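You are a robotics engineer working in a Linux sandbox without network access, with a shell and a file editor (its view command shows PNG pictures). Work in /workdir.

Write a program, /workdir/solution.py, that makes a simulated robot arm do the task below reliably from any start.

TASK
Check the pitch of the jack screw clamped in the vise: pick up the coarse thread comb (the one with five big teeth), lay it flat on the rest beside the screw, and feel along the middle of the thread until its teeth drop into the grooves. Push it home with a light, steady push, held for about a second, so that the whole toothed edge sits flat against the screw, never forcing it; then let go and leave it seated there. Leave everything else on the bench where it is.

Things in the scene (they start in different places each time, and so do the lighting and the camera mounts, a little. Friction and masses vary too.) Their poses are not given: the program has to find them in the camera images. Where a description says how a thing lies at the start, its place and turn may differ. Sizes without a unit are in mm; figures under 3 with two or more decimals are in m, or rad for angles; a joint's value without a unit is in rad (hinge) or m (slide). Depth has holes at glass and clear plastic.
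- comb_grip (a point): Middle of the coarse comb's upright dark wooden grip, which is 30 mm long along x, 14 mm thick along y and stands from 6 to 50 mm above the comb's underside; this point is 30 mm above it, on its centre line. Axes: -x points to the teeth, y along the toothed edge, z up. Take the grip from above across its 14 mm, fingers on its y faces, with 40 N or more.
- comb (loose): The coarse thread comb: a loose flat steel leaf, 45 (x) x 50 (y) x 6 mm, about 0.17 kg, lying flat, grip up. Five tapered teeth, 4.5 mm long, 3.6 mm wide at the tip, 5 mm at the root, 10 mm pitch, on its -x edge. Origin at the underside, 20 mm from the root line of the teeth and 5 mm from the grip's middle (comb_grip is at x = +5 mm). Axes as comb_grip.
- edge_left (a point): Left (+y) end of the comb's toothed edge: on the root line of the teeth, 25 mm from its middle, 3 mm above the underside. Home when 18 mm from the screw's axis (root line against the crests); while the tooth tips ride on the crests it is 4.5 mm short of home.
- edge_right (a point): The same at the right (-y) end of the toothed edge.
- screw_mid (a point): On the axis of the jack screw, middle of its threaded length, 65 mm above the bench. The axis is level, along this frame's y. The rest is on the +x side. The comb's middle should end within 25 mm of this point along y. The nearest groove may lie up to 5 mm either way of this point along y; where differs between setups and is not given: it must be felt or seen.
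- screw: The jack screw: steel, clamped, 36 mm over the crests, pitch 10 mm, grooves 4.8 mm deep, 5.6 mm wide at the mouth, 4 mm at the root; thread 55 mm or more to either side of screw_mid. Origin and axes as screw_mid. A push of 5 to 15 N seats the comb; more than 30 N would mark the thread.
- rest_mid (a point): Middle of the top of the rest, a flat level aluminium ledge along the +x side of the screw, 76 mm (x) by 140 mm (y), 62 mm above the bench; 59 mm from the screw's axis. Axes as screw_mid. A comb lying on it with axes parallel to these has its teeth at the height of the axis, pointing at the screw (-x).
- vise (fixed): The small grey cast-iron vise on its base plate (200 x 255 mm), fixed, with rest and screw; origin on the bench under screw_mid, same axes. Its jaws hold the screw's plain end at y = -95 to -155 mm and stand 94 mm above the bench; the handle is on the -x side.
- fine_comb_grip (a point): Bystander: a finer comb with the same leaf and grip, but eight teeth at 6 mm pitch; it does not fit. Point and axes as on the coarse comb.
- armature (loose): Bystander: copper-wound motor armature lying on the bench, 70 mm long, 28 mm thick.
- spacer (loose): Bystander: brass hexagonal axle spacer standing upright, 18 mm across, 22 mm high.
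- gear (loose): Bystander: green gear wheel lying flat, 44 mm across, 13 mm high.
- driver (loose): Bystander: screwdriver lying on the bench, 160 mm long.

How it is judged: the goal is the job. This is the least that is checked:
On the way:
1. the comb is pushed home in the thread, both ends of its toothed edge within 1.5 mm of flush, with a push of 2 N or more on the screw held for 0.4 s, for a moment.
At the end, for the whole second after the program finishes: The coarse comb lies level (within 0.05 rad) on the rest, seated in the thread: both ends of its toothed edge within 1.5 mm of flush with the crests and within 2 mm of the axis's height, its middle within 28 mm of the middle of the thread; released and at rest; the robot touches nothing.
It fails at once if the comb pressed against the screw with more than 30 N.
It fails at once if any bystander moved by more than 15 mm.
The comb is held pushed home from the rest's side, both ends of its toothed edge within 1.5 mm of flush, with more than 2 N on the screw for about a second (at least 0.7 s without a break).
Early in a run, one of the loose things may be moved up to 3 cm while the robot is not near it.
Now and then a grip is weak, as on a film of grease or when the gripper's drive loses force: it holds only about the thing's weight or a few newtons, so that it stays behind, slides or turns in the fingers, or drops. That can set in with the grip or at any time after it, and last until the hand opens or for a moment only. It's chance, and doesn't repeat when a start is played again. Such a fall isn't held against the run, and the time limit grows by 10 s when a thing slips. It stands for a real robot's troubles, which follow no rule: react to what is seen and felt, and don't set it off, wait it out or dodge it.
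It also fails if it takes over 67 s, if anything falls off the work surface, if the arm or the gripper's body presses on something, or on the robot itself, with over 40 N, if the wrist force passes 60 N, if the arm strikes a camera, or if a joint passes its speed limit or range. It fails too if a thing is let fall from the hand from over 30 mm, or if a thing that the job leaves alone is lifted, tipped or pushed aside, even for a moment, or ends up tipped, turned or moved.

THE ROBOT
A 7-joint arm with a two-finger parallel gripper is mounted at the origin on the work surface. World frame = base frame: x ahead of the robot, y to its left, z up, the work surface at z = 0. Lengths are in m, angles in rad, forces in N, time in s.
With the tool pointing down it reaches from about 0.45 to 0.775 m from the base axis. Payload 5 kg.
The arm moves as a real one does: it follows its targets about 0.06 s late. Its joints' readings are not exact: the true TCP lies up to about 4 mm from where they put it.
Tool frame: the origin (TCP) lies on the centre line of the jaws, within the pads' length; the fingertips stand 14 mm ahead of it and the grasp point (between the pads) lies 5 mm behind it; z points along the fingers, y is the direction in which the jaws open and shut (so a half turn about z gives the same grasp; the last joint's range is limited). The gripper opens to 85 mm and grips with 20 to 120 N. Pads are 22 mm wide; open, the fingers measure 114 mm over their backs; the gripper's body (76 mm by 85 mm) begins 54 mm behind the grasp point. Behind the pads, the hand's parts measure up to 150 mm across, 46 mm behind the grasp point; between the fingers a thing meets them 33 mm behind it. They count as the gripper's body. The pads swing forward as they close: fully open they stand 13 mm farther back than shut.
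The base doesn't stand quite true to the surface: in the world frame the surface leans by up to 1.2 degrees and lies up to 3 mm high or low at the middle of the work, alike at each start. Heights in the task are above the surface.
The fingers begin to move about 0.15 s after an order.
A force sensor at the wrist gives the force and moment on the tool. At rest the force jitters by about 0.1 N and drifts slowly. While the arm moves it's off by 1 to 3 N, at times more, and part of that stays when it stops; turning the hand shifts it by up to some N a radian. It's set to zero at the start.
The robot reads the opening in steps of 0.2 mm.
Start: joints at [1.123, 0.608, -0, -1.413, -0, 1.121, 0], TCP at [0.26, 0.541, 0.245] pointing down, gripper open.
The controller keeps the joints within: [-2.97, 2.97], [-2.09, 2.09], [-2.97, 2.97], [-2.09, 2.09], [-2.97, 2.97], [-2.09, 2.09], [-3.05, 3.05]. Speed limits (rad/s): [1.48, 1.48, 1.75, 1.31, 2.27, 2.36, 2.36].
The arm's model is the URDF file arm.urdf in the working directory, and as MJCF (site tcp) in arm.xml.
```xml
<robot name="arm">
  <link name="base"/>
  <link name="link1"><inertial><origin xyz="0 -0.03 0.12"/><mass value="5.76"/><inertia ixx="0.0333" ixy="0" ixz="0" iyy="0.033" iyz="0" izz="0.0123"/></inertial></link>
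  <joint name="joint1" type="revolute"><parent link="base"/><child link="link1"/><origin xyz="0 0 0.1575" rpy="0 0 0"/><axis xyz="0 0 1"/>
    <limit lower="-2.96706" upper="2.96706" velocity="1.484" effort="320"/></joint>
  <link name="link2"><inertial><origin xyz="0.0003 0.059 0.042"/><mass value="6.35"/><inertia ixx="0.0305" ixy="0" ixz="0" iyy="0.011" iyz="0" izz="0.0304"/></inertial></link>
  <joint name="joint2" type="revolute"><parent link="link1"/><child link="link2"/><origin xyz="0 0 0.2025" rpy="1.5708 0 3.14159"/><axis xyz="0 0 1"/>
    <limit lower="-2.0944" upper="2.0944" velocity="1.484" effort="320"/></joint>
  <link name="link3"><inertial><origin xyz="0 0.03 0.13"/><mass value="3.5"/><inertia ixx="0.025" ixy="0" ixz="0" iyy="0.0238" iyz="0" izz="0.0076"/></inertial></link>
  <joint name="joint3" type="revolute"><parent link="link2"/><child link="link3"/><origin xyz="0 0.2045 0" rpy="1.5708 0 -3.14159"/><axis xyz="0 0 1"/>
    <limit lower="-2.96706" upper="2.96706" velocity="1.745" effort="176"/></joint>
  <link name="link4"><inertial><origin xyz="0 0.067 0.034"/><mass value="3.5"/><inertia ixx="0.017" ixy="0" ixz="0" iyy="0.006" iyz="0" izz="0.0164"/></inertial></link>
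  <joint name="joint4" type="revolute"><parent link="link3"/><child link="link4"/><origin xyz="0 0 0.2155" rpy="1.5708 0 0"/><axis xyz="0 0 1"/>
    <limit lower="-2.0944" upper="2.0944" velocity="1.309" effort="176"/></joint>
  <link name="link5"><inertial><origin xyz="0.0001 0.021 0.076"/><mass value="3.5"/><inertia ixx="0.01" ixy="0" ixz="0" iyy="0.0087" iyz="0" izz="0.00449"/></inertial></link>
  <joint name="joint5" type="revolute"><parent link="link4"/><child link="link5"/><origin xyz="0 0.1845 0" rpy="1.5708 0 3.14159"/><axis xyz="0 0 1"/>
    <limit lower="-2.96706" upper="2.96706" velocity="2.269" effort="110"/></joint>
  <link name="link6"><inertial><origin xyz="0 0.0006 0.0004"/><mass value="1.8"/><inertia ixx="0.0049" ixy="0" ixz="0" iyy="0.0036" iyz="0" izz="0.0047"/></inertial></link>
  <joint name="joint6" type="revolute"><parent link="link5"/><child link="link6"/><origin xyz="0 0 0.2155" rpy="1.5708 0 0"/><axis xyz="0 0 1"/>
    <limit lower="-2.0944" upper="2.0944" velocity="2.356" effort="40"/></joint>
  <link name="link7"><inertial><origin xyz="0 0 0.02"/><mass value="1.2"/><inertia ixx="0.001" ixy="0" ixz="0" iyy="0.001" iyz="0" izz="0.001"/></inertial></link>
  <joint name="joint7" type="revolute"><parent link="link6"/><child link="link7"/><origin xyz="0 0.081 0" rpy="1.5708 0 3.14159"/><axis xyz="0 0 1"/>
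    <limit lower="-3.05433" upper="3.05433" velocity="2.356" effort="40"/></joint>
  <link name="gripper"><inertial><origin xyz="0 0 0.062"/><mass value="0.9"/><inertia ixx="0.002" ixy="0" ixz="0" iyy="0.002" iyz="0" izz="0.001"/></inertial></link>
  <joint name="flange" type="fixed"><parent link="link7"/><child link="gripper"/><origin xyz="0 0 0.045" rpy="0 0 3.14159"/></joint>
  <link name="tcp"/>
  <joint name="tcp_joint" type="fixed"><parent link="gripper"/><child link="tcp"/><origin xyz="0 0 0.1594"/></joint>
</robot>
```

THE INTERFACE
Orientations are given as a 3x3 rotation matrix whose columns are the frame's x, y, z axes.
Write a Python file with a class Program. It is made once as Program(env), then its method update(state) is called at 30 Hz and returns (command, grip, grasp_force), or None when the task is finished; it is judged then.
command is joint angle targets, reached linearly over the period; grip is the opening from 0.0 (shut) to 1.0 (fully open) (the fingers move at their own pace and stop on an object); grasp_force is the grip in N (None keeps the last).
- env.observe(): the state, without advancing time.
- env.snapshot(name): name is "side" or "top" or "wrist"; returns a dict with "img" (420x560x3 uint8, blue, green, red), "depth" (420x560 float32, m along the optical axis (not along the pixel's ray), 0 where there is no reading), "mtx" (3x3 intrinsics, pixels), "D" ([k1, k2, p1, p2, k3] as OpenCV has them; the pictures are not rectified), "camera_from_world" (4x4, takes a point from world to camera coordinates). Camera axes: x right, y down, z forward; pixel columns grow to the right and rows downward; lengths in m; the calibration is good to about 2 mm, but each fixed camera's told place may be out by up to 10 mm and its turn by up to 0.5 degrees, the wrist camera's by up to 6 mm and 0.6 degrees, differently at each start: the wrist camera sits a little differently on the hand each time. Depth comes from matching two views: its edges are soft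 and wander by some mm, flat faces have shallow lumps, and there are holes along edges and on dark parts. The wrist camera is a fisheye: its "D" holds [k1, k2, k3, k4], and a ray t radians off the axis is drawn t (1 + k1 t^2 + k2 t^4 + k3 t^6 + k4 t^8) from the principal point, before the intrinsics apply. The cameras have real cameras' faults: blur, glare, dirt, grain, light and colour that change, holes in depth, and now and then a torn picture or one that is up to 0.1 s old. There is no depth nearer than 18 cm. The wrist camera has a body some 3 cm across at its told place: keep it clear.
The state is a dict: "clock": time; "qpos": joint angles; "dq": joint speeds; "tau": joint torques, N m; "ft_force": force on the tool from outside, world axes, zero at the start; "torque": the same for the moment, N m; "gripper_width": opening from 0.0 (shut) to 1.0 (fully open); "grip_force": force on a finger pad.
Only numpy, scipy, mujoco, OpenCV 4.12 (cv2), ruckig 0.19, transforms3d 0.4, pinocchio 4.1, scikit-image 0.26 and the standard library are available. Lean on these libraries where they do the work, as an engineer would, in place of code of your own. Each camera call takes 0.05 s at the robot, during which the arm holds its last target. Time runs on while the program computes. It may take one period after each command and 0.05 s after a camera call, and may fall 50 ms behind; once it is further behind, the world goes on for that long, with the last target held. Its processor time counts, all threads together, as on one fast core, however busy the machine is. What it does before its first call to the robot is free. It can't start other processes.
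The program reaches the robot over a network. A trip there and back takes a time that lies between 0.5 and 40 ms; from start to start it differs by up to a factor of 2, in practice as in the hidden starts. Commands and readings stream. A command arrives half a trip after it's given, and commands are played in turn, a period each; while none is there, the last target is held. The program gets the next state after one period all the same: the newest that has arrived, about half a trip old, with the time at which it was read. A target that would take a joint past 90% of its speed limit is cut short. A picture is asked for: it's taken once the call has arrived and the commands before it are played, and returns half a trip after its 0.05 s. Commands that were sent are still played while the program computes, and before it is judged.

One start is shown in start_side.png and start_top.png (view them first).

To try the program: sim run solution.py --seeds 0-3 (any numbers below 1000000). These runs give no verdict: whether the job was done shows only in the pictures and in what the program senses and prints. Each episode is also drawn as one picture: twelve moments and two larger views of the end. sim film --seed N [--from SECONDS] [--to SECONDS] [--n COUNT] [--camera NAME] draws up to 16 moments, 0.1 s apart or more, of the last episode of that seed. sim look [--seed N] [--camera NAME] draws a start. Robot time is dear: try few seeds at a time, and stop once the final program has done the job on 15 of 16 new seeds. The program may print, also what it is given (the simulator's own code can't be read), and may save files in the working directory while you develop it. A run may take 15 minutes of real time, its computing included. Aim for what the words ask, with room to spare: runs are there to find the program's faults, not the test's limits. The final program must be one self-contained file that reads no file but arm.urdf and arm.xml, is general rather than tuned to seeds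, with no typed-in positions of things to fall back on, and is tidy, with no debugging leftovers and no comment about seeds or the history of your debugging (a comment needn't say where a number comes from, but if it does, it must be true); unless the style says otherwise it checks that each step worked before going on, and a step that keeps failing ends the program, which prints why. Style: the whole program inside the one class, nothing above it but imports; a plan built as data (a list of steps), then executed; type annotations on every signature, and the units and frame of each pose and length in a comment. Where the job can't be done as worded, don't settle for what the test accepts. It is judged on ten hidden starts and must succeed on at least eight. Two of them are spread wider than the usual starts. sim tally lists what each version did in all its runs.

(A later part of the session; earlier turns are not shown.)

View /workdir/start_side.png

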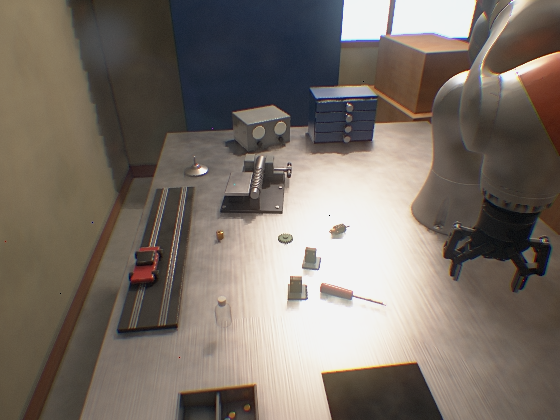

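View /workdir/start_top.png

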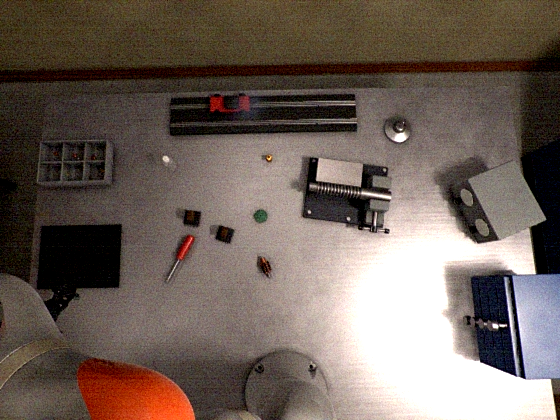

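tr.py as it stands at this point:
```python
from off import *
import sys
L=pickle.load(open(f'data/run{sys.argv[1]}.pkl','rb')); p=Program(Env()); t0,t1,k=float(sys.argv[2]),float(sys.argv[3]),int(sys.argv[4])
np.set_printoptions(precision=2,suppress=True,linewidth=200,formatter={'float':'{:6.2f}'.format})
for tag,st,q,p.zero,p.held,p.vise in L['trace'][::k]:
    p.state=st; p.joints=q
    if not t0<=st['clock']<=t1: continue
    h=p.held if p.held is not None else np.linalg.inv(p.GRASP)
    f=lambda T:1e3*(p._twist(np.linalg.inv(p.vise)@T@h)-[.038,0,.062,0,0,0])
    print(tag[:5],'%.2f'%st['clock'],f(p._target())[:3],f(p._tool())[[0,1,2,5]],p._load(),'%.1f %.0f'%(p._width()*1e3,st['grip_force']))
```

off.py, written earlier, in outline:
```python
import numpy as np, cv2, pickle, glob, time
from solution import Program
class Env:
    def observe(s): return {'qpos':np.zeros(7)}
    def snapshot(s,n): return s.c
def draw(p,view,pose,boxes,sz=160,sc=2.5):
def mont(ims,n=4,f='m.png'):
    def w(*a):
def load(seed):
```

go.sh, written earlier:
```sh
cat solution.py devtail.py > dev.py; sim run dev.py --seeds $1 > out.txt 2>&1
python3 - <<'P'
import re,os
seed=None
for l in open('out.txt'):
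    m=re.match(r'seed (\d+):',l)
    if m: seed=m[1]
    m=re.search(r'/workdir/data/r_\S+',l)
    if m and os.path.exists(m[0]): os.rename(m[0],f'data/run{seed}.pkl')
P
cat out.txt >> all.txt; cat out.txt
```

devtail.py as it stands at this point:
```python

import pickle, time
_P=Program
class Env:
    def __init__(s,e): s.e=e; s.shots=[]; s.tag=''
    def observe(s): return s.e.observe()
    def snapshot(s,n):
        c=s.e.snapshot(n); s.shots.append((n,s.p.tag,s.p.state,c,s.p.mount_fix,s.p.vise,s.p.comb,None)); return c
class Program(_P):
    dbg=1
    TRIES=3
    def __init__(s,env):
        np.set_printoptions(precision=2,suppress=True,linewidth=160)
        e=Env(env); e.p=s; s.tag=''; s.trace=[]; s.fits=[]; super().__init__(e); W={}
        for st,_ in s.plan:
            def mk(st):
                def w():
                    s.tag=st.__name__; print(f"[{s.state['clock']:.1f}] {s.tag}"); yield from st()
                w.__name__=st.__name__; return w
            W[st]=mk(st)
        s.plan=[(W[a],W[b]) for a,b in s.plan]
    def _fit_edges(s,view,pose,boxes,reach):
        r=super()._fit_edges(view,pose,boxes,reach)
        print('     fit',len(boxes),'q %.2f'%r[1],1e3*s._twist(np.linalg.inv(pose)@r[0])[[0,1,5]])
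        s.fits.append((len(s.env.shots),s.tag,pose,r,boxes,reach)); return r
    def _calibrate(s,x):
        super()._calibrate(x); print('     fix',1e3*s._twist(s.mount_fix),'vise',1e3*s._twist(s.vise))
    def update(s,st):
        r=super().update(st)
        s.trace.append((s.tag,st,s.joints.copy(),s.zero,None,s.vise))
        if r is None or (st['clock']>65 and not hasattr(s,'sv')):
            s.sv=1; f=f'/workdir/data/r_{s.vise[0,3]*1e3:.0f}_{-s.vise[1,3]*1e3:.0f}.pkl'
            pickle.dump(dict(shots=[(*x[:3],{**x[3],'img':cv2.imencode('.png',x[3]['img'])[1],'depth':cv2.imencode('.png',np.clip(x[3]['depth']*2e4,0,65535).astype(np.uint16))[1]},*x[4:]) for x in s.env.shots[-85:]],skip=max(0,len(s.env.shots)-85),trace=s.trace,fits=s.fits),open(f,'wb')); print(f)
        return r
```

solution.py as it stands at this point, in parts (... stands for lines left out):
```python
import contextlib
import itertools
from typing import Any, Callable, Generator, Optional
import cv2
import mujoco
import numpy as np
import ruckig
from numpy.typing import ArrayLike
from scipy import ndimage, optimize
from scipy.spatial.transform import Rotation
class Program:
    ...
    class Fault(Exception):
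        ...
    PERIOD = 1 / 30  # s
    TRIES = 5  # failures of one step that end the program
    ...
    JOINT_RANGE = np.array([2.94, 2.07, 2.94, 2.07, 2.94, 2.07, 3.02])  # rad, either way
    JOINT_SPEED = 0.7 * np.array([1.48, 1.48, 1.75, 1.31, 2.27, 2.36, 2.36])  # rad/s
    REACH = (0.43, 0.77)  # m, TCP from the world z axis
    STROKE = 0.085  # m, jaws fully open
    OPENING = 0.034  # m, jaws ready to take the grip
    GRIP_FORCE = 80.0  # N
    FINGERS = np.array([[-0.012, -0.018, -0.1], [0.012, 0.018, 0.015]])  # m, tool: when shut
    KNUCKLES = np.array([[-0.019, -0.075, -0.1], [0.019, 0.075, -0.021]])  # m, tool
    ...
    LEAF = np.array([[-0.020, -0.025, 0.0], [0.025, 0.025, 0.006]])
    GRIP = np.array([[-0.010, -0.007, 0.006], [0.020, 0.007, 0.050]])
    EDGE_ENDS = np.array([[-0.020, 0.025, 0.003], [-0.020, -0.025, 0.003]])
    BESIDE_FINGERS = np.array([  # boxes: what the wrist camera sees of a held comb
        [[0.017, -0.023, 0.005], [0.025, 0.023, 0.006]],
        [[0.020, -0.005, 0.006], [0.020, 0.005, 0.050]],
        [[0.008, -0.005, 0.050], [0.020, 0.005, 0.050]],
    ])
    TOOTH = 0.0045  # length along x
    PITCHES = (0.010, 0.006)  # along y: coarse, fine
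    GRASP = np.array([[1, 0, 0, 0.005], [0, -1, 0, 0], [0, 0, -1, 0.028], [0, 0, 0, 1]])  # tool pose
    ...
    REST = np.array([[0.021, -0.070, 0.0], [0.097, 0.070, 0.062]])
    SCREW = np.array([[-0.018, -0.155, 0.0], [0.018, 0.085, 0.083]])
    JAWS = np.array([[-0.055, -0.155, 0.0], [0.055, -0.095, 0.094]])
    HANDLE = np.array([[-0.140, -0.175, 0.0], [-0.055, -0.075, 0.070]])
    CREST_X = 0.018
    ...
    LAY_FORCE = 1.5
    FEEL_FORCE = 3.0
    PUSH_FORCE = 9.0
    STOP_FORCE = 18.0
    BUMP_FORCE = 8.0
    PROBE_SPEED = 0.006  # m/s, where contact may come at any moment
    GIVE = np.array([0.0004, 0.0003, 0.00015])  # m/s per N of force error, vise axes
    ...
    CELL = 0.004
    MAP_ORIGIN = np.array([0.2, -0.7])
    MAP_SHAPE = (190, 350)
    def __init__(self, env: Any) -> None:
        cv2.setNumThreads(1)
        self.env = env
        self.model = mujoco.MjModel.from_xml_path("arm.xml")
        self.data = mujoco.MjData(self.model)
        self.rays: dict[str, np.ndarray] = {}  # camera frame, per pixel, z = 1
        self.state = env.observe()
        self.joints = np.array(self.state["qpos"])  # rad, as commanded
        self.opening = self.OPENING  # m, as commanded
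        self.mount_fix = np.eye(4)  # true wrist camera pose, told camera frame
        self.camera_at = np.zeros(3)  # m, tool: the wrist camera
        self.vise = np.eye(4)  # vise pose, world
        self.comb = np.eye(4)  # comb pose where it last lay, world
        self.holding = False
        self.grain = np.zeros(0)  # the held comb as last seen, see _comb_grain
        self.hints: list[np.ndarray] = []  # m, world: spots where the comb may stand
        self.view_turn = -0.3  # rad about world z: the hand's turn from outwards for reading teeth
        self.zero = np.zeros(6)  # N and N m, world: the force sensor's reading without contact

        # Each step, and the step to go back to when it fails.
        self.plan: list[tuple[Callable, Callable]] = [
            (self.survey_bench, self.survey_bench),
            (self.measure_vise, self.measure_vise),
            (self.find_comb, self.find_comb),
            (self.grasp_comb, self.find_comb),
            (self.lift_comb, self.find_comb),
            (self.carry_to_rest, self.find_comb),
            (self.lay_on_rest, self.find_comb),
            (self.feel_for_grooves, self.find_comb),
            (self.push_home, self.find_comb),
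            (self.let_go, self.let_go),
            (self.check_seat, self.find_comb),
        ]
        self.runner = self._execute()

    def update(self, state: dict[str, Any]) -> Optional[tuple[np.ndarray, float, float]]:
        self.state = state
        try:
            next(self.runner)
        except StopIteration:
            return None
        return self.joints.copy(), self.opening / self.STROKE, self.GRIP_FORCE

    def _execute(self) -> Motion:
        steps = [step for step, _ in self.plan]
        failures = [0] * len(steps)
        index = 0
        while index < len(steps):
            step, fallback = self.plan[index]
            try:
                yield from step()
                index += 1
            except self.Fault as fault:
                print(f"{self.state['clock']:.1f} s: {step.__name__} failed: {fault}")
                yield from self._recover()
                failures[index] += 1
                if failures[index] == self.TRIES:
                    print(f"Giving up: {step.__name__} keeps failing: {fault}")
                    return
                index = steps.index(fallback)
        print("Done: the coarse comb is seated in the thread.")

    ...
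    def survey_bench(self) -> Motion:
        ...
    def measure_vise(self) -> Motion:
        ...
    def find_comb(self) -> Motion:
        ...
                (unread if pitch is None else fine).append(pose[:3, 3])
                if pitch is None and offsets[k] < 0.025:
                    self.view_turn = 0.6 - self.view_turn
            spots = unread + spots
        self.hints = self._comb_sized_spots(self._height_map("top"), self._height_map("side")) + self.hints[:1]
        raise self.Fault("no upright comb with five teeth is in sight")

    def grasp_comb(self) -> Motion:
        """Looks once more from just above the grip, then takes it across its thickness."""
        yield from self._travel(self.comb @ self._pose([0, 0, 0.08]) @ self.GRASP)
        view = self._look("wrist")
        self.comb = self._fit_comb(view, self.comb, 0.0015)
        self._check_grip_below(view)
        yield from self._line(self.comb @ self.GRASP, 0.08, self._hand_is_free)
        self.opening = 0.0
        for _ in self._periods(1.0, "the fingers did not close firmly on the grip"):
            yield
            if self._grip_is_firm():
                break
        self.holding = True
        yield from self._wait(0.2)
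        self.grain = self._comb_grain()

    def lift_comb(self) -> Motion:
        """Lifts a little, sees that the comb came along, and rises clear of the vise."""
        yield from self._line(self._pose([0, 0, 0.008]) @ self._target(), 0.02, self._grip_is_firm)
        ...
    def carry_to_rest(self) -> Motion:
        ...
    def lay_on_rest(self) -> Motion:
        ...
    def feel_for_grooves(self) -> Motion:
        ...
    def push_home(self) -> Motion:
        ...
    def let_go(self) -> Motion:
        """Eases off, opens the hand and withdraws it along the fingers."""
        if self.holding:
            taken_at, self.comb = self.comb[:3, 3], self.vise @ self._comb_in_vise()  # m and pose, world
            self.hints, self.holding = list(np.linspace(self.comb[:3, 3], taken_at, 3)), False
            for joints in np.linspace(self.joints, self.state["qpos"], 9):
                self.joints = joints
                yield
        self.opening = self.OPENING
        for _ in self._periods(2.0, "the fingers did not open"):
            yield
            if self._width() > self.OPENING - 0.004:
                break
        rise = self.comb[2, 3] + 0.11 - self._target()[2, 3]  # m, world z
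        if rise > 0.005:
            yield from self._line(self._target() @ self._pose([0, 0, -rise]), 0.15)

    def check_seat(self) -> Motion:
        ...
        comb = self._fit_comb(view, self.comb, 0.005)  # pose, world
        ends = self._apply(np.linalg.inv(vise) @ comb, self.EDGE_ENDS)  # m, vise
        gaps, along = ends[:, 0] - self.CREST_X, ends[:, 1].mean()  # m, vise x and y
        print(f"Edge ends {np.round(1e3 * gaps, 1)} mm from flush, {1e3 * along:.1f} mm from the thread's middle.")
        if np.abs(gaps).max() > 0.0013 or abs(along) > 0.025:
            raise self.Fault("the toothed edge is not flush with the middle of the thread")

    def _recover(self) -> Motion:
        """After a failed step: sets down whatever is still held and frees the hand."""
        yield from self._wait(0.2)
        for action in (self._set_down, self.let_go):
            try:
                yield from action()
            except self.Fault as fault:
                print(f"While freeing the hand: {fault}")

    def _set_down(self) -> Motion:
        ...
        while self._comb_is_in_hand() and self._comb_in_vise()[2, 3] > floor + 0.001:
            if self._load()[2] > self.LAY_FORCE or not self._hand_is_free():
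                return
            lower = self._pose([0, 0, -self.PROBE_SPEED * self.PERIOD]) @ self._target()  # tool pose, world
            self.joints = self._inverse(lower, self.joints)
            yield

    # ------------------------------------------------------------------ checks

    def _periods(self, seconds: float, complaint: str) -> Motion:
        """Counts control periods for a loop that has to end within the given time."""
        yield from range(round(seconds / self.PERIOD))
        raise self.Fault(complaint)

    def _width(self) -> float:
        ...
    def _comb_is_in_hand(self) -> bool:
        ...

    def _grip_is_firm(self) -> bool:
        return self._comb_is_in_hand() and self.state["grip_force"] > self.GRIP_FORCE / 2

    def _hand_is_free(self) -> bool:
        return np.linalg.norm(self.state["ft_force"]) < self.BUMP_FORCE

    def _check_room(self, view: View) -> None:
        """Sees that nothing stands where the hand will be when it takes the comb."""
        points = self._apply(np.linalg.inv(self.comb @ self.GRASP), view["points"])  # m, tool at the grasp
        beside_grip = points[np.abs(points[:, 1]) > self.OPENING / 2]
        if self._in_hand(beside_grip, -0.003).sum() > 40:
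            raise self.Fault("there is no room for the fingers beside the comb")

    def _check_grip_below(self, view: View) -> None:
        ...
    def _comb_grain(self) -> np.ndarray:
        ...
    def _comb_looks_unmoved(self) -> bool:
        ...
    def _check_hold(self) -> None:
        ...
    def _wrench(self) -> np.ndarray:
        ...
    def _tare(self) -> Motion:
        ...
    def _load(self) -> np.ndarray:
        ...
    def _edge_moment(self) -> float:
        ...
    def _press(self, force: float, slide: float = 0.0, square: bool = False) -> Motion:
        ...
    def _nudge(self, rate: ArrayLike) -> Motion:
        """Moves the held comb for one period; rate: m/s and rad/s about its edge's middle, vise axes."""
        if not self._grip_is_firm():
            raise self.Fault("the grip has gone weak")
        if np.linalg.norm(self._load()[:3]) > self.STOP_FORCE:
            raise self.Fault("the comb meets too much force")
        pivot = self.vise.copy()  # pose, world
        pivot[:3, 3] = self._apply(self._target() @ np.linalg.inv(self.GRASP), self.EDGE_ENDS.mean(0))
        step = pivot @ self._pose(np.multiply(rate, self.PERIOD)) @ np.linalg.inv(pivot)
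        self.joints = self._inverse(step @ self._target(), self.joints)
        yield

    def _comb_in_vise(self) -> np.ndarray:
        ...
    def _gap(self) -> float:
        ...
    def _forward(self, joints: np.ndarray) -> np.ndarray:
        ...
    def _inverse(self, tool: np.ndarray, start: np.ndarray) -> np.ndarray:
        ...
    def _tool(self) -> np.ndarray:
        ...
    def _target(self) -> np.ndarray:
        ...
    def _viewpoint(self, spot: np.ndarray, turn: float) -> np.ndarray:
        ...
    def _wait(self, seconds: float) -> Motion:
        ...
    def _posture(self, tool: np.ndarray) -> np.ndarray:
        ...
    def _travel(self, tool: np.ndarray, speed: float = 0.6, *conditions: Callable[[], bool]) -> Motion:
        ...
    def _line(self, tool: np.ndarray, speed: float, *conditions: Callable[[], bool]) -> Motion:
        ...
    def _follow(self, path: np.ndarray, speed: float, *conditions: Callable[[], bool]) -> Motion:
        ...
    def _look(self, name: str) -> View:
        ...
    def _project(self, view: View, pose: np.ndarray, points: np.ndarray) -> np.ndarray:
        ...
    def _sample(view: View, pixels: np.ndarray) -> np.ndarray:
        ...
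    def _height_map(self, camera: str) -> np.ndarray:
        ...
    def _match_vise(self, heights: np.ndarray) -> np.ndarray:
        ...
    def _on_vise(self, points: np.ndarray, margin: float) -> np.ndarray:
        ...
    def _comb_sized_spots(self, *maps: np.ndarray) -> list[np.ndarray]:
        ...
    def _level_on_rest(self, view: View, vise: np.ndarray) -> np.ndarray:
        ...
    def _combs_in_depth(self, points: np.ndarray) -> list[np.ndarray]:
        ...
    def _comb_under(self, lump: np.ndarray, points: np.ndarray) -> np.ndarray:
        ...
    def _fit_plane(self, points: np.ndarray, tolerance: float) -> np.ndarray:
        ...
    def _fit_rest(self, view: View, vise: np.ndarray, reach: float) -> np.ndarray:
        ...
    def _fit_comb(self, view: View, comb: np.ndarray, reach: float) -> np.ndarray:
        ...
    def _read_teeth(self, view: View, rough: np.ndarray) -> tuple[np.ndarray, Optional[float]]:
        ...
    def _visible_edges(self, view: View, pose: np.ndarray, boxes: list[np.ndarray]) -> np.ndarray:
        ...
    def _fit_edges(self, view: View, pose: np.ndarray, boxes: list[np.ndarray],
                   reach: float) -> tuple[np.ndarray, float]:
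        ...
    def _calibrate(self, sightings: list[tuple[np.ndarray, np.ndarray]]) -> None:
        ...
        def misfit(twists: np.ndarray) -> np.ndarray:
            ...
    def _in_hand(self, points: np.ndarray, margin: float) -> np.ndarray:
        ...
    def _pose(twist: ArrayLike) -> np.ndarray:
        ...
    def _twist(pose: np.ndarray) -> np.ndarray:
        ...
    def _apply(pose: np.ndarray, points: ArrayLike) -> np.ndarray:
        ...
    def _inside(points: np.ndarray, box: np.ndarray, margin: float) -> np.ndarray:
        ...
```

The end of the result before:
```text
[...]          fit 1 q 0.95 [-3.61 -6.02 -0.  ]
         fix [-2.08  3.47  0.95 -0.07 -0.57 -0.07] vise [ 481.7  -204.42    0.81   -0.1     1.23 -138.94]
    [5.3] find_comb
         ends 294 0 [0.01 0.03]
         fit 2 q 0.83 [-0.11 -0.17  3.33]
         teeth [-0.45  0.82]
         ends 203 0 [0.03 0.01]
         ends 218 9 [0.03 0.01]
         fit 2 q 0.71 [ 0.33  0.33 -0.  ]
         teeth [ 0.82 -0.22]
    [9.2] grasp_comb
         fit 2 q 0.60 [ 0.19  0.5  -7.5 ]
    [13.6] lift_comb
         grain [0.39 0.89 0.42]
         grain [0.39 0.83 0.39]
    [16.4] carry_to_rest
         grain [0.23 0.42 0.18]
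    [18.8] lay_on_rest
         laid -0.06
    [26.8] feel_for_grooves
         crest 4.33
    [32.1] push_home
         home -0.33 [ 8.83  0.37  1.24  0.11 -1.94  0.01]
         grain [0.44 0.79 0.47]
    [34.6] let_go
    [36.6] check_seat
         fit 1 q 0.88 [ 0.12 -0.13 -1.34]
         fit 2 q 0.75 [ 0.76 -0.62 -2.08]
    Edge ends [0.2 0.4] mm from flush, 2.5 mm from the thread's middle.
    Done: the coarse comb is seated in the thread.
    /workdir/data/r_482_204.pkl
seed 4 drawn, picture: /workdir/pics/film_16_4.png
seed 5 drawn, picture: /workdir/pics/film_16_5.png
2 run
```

```bash
cd /workdir; python3 tr.py 4 11.2 12.2 3 | cut -c1-12,105-; python3 tr.py 4 18 19 3 | cut -c1-12,105-; python3 - <<'E'
s=open('solution.py').read()
def rep(a,b):
    global s
    assert s.count(a)==1,a
    s=s.replace(a,b)
def blk(a,b,new):
    global s
    i=s.index(a); j=s.index(b,i); s=s[:i]+new+s[j:]
blk('        # Each step, and','        self.runner','''        # Each row: a step, what to do when it fails, and the step to go on from after that.
        self.plan: list[tuple[Callable, Callable, Callable]] = [
            (self.survey_bench, self._open_hand, self.survey_bench),
            (self.measure_vise, self._open_hand, self.measure_vise),
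            (self.find_comb, self._open_hand, self.find_comb),
            (self.reach_for_grip, self.let_go, self.find_comb),
            (self.close_hand, self._open_hand, self.close_hand),
            (self.lift_comb, self._set_down, self.find_comb),
            (self.carry_to_rest, self._set_down, self.find_comb),
            (self.lay_on_rest, self._set_down, self.find_comb),
            (self.feel_for_grooves, self.let_go, self.find_comb),
            (self.push_home, self.let_go, self.find_comb),
            (self.let_go, self._open_hand, self.let_go),
            (self.check_seat, self._open_hand, self.find_comb),
        ]
''')
blk('        steps = [step for','        print("Done','''        steps = [row[0] for row in self.plan]
        failures = [0] * len(steps)
        index = 0
        while index < len(steps):
            step, recovery, resume = self.plan[index]
            try:
                yield from step()
                index += 1
            except self.Fault as fault:
                print(f"{self.state['clock']:.1f} s: {step.__name__} failed: {fault}.")
                failures[index] += 1
                try:
                    yield from recovery()
                except self.Fault as trouble:
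                    print(f"Giving up: cannot free the hand: {trouble}.")
                    return
                if failures[index] == self.TRIES:
                    print(f"Giving up: {step.__name__} keeps failing: {fault}.")
                    return
                index = steps.index(resume)
''')
rep('''    def grasp_comb(self) -> Motion:
        """Looks once more from just above the grip, then takes it across its thickness."""''','''    def reach_for_grip(self) -> Motion:
        """Looks once more from just above the grip, then lowers the fingers either side of it."""''')
rep('''        self.opening = 0.0
''','''
    def close_hand(self) -> Motion:
        """Takes the grip across its thickness and notes how the comb looks in the hand."""
        self.opening = 0.0
''')
rep('''        self.holding = True
        yield from self._wait(0.2)
        self.grain = self._comb_grain()
''','''        yield from self._wait(0.2)
        self.grain = self._comb_grain()
        yield
        self._check_firm()
        self.holding = True
''')
rep('''        if not self._grip_is_firm():
            raise self.Fault("the grip has gone weak")
''','''        self._check_firm()
''')
rep('''    def _check_room''','''    def _check_firm(self) -> None:
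        if not self._grip_is_firm():
            raise self.Fault("the grip has gone weak")

    def _check_room''')
rep('return np.linalg.norm(self.state["ft_force"]) <','return abs(self.state["ft_force"][2]) <')
blk('    def _recover','    # ------------------------------------------------------------------ checks','''    def _open_hand(self) -> Motion:
        self.opening = self.OPENING
        for _ in self._periods(2.0, "the fingers did not open"):
            yield
            if self._width() > self.OPENING - 0.004:
                break

    def _set_down(self) -> Motion:
        """Lowers a comb that may have sunk in the fingers onto the rest or its old place; lets go."""
        yield from self._wait(0.2)
        place = self._comb_in_vise()[:3, 3]  # m, vise
        over_rest = self._inside(place[:2], self.REST[:, :2], 0.0)
        floor = self.REST[1, 2] if over_rest else (np.linalg.inv(self.vise) @ self.comb)[2, 3]  # m, vise z
        surely_free = place[2] - floor - np.ptp(self.GRIP[:, 2])  # m, vise z
        if surely_free > 0:
            with contextlib.suppress(self.Fault):  # a comb that drops out is looked for afterwards
                yield from self._line(self._pose([0, 0, -surely_free]) @ self._target(), 0.12, self._comb_is_in_hand)
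        yield from self._tare()
        while self._comb_is_in_hand() and self._comb_in_vise()[2, 3] > floor + 0.001:
            if self._load()[2] > self.LAY_FORCE or not self._hand_is_free():
                break
            lower = self._pose([0, 0, -self.PROBE_SPEED * self.PERIOD]) @ self._target()  # tool pose, world
            self.joints = self._inverse(lower, self.joints)
            yield
        yield from self.let_go()

''')
rep('''        self.opening = self.OPENING
        for _ in self._periods(2.0, "the fingers did not open"):
            yield
            if self._width() > self.OPENING - 0.004:
                break
        rise''','''        yield from self._open_hand()
        rise''')
open('solution.py','w').write(s)
d=open('devtail.py').read()
d=d.replace("for st,_ in","for st,_,_ in").replace("[(W[a],W[b]) for a,b in","[(W[a],r,W[b]) for a,r,b in")
d=d.replace("        r=super().update(st)\n","""        inj=False
        if INJ and s.tag==INJ[0][0]:
            s.t0=getattr(s,'t0',None) or st['clock']; inj=INJ[0][1]<st['clock']-s.t0<INJ[0][2] and s.opening==0
            if INJ[0][1]<st['clock']-s.t0 and s.opening==0 and st['gripper_width']>.12: st={**st,'grip_force':78.}
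        elif getattr(s,'t0',None): s.t0=None; INJ.pop(0)
        r=super().update(st)
        if inj and r is not None: r=(r[0],INJ[0][3]/85,r[2])
""").replace("_P=Program","_P=Program\nINJ=eval(open('/workdir/inj.txt').read())")
open('devtail.py','w').write(d)
E
cat > t.py <<'E'
from off import *
rng=np.random.default_rng(0); lim=np.array([1.48,1.48,1.75,1.31,2.27,2.36,2.36]); R=[]
for k in range(250):
    p=Program(Env()); p.joints=np.array([1.123,.608,0,-1.413,0,1.121,0]); p.camera_at=np.array([.0669,.0215,-.129])
    V=p._pose([rng.uniform(.39,.66),rng.uniform(-.3,0),0,0,0,rng.uniform(-.5,.5)])
    r,th=rng.uniform(.44,.775),rng.uniform(.1,.8); C=p._pose([r*np.cos(th),r*np.sin(th),0,0,0,th+np.pi+rng.uniform(-.3,.3) if k%2 else rng.uniform(-3.14,3.14)])
    mid=p._apply(V,[.059,0,.062]); row=[]
    try:
        for nm,f,T,sp in [('v1',p._travel,p._viewpoint(mid,1.2),.6),('v2',p._travel,p._viewpoint(mid,-.7),.6),('c',p._travel,p._viewpoint(C[:3,3],-.3),.6),('pre',p._travel,C@p._pose([0,0,.08])@p.GRASP,.6),('g',p._line,C@p.GRASP,.08),('up',p._line,C@p._pose([0,0,.102])@p.GRASP,.15),('carry',p._travel,V@p._pose([.0515,0,.102])@p.GRASP,.35),('dn',p._line,V@p._pose([.038,0,.062])@p.GRASP,.04)]:
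            Q=[p.joints]+[p.joints for _ in f(T,sp)]; Ts=np.array([p._forward(q) for q in Q]); z=Ts[:,2,3]
            row.append([len(Q)/30,(abs(np.diff(Q,axis=0))*30/lim).max(),min(z[0],z[-1])-z.min(),z.max()-max(z[0],z[-1]),np.arccos(np.clip(-Ts[:,2,2],-1,1)).max(),np.linalg.norm(np.diff(Ts[:,:3,3],2,axis=0),axis=1).max()*900])
        R.append(row)
    except p.Fault as e: print(nm,e,r,th,p._twist(C)[5]-th,p._twist(V))
print(np.max(R,0))
E
python3 t.py
echo "[('carry_to_rest',0.55,0.8,20)]" > inj.txt; bash go.sh 6 | grep -v 'ends [0-9]'
echo "[('lift_comb',0,0.8,14.6),('push_home',1.0,9,14.0)]" > inj.txt; bash go.sh 7| grep -v 'ends [0-9]'
```

```text
grasp 11.21 .01] 34.1 0
grasp 11.31 .01] 25.7 0
grasp 11.41 .01] 13.0 78
grasp 11.51 .02] 13.0 78
lift_ 11.61 .03] 13.0 78
lift_ 11.90 .00] 13.8 11
lift_ 12.00 .03] 13.8 11
lift_ 12.10 .01] 13.8 11
lift_ 12.20 .01] 13.8 11
grasp 18.08 .00] 34.1 0
grasp 18.18 .00] 20.8 0
grasp 18.28 .01] 13.0 78
grasp 18.38 .01] 13.0 78
lift_ 18.68 .01] 13.9 7
lift_ 18.77 .02] 13.9 7
lift_ 18.88 .01] 13.9 7
lift_ 18.98 .01] 13.9 7
[[2.4667 0.7    0.     0.0026 0.0004 2.213 ]
 [2.     0.7    0.     0.     0.     0.2257]
 [2.1333 0.7    0.     0.0069 0.     2.2363]
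 [2.7667 0.7    0.0033 0.     0.0615 1.222 ]
 [1.7333 0.1507 0.     0.     0.     0.2409]
 [1.4    0.2783 0.     0.     0.     0.4506]
 [3.     0.7    0.0201 0.0048 0.0636 1.2917]
 [1.8    0.0771 0.     0.     0.     0.1204]]
seed 6: ran (66.92 s, 1.33 s of it while the program computed)
  peaks (forces smoothed over 0.04 s; joint_speed as a share of its limit): {'wrist_N': 10.44, 'joint_speed': 0.7}
  printed:
    [0.0] survey_bench
         misfit 0.01534241 0.028649118
    [0.0] measure_vise
         fit 1 q 0.95 [-1.91  0.95  7.61]
         fit 1 q 0.97 [-2.69  2.22  0.99]
         fix [-2.53 -0.35 -0.1   3.46  3.27  1.  ] vise [ 505.72 -248.87    6.5    -0.61    1.41  -79.28]
    [5.4] find_comb
         fit 2 q 0.79 [-0.17  0.66 15.  ]
         teeth [ 0.5 -0.1]
    [7.9] reach_for_grip
         fit 2 q 0.65 [ 0.75  0.38 -5.63]
    [11.9] close_hand
    [12.7] lift_comb
         grain [0.48 0.82 0.55]
         grain [0.56 0.83 0.47]
    [15.3] carry_to_rest
    16.5 s: carry_to_rest failed: stopped, as it no longer holds that the comb is in hand.
    [18.9] find_comb
         fit 2 q 0.78 [-0.83  0.17 20.  ]
         teeth [ 0.83 -0.23]
    [20.3] reach_for_grip
         fit 2 q 0.68 [  0.63   1.31 -11.25]
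    [23.8] close_hand
    [24.6] lift_comb
         grain [0.31 0.52 0.26]
         grain [0.24 0.47 0.26]
    27.2 s: lift_comb failed: the comb has slipped in the fingers.
    [38.1] find_comb
         fit 2 q 0.83 [-0.5 -0.  -0. ]
         teeth [ 0.86 -0.21]
    [39.5] reach_for_grip
         fit 2 q 0.73 [ 0.12  0.37 -0.  ]
    [43.1] close_hand
    [43.8] lift_comb
         grain [0.18 0.5  0.25]
         grain [0.3  0.58 0.25]
    [46.4] carry_to_rest
         grain [0.08 0.29 0.09]
    [47.8] lay_on_rest
         laid 0.25
    [55.6] feel_for_grooves
         crest 4.2
    [59.2] push_home
         home -0.43 [ 8.59  0.06  1.14  0.01 -2.01 -0.01]
         grain [0.34 0.79 0.53]
    [61.6] let_go
    [63.7] check_seat
         fit 1 q 0.89 [ 0.13 -0.13 -1.34]
         fit 2 q 0.75 [ 0.9  -0.69  4.17]
    Edge ends [0.3 0.4] mm from flush, -2.2 mm from the thread's middle.
    Done: the coarse comb is seated in the thread.
    /workdir/data/r_506_249.pkl
seed 6 drawn, picture: /workdir/pics/film_17_6.png
1 run
seed 7: ran (64.14 s, 1.3 s of it while the program computed)
  peaks (forces smoothed over 0.04 s; joint_speed as a share of its limit): {'wrist_N': 13.68, 'joint_speed': 0.7}
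  printed:
    [0.0] survey_bench
         misfit 0.015522171 0.029324826
    [0.0] measure_vise
         fit 1 q 0.97 [-7.13  0.1   7.94]
         fit 1 q 0.97 [1.67 2.78 0.  ]
         fix [ 1.44 -0.07 -0.02  6.07 -0.59 -0.23] vise [ 586.86 -178.27    3.4    -0.99    1.31 -166.55]
    [5.3] find_comb
         fit 2 q 0.72 [ 0.56 -0.28 -8.33]
         teeth [-0.2   0.49]
         fit 2 q 0.66 [-0.5  0.5  0. ]
         teeth [ 0.54 -0.18]
    [8.4] reach_for_grip
         fit 2 q 0.74 [-0.31  0.06 -3.75]
    [12.1] close_hand
    [12.9] lift_comb
         grain [0.18 0.25 0.26]
    14.0 s: lift_comb failed: the comb has slipped in the fingers.
    [16.5] find_comb
         fit 2 q 0.67 [-0.5   0.17  5.  ]
         teeth [ 0.58 -0.15]
    [18.1] reach_for_grip
         fit 2 q 0.72 [-0.38  0.38 -0.  ]
    [21.8] close_hand
    [22.6] lift_comb
         grain [0.67 0.99 0.68]
         grain [0.69 0.96 0.67]
    [25.2] carry_to_rest
         grain [-0.08 -0.08  0.02]
    [27.4] lay_on_rest
         laid 0.16
    [35.3] feel_for_grooves
    [38.2] push_home
    40.0 s: push_home failed: the comb gives way in the fingers.
    [41.9] find_comb
         fit 2 q 0.75 [ -0.5   -0.33 -15.  ]
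         teeth [ 0.5  -0.16]
    [42.9] reach_for_grip
         fit 2 q 0.63 [-0.19  0.13  0.  ]
    [46.1] close_hand
    [46.9] lift_comb
         grain [0.56 0.97 0.66]
         grain [0.62 0.99 0.66]
    [49.1] carry_to_rest
         grain [0.66 0.99 0.63]
    [51.8] lay_on_rest
         laid 0.22
    [53.8] feel_for_grooves
    [56.7] push_home
         home -0.42 [ 8.88  0.21  1.06  0.02 -2.03 -0.01]
         grain [0.58 0.97 0.66]
    [58.8] let_go
    [60.9] check_seat
         fit 1 q 0.89 [ 0.25 -0.   -0.  ]
         fit 2 q 0.72 [ 1.04 -0.42  6.25]
    Edge ends [0.4 0.4] mm from flush, -5.8 mm from the thread's middle.
    Done: the coarse comb is seated in the thread.
    /workdir/data/r_587_178.pkl
seed 7 drawn, picture: /workdir/pics/film_18_7.png
1 run
```

```bash
cd /workdir; cat > t2.py <<'E'
from off import *
p=Program(Env()); ims=[]
for seed in (6,7):
    L=load(seed); sh=L['shots']; k=0
    for i in range(2,len(sh)):
        if sh[i][2]['clock']==sh[i-2][2]['clock'] and sh[i][2]['gripper_width']<.25:
            v=getview(p,L,i+1+L['skip']); print(seed,sh[i][1],sh[i][2]['clock'],sh[i][2]['ft_force'],np.exp(v['image'][230:280,220:300]).mean()-12)
            if k<8: ims.append(draw(p,v,p._tool()@np.linalg.inv(p.GRASP),[p.LEAF,p.GRIP],140))
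            k+=1
mont(ims,4)
E
python3 t2.py
```

View /workdir/m.png

View /workdir/pics/film_17_6.png

```text
6 close_hand 12.4417 [-0.9651 -0.1906  6.3952] 16.566334
6 lift_comb 13.7667 [-1.0717  0.1859 -2.1919] 15.969
6 lift_comb 15.2583 [-0.7655 -0.0611 -2.1964] 17.6015
6 close_hand 24.3667 [-0.3457 -0.0438  9.1634] 35.7675
6 lift_comb 25.6917 [ 0.4816 -0.069  -1.9618] 34.998833
6 lift_comb 27.2167 [ 0.414  -0.2978 -2.1479] 39.103832
6 close_hand 43.5917 [ 0.6006 -0.4655  5.4154] 35.80875
6 lift_comb 44.9167 [ 0.4512 -0.2749 -2.251 ] 34.668835
6 lift_comb 46.4417 [ 0.2557  0.0572 -2.1941] 40.3375
6 carry_to_rest 47.8083 [ 0.7056 -0.9914 -2.1249] 78.720665
6 lay_on_rest 55.6083 [ 0.4333 -1.159  -0.3643] 73.47383
6 push_home 61.6333 [ 9.3135 -1.7072 -1.0877] 73.864
7 close_hand 12.6417 [0.097  0.1796 3.8393] 18.755333
7 lift_comb 13.9917 [-0.3578  0.0295  2.8641] 19.582916
7 close_hand 22.2917 [0.049  0.1231 3.9743] 18.947166
7 lift_comb 23.65 [-0.275   0.1695 -1.7944] 18.358833
7 lift_comb 25.175 [-0.3135 -0.0208 -1.6153] 24.420502
7 carry_to_rest 27.4333 [-0.2635 -0.7707 -1.732 ] 39.461334
7 lay_on_rest 35.325 [-0.4982 -1.183   0.4695] 36.412083
7 close_hand 46.6 [ 0.122  -1.4358  3.8325] 36.692417
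7 lift_comb 47.95 [-0.1367 -0.8548 -1.8025] 32.109
7 lift_comb 49.1 [-0.0376 -1.0852 -1.6496] 36.735085
7 carry_to_rest 50.0833 [-0.2869 -1.1356 -1.8364] 40.06333
7 lay_on_rest 53.8083 [-0.7396 -0.4291  0.2813] 37.239418
7 push_home 58.8 [ 8.755  -2.0789 -0.4609] 36.26725
```

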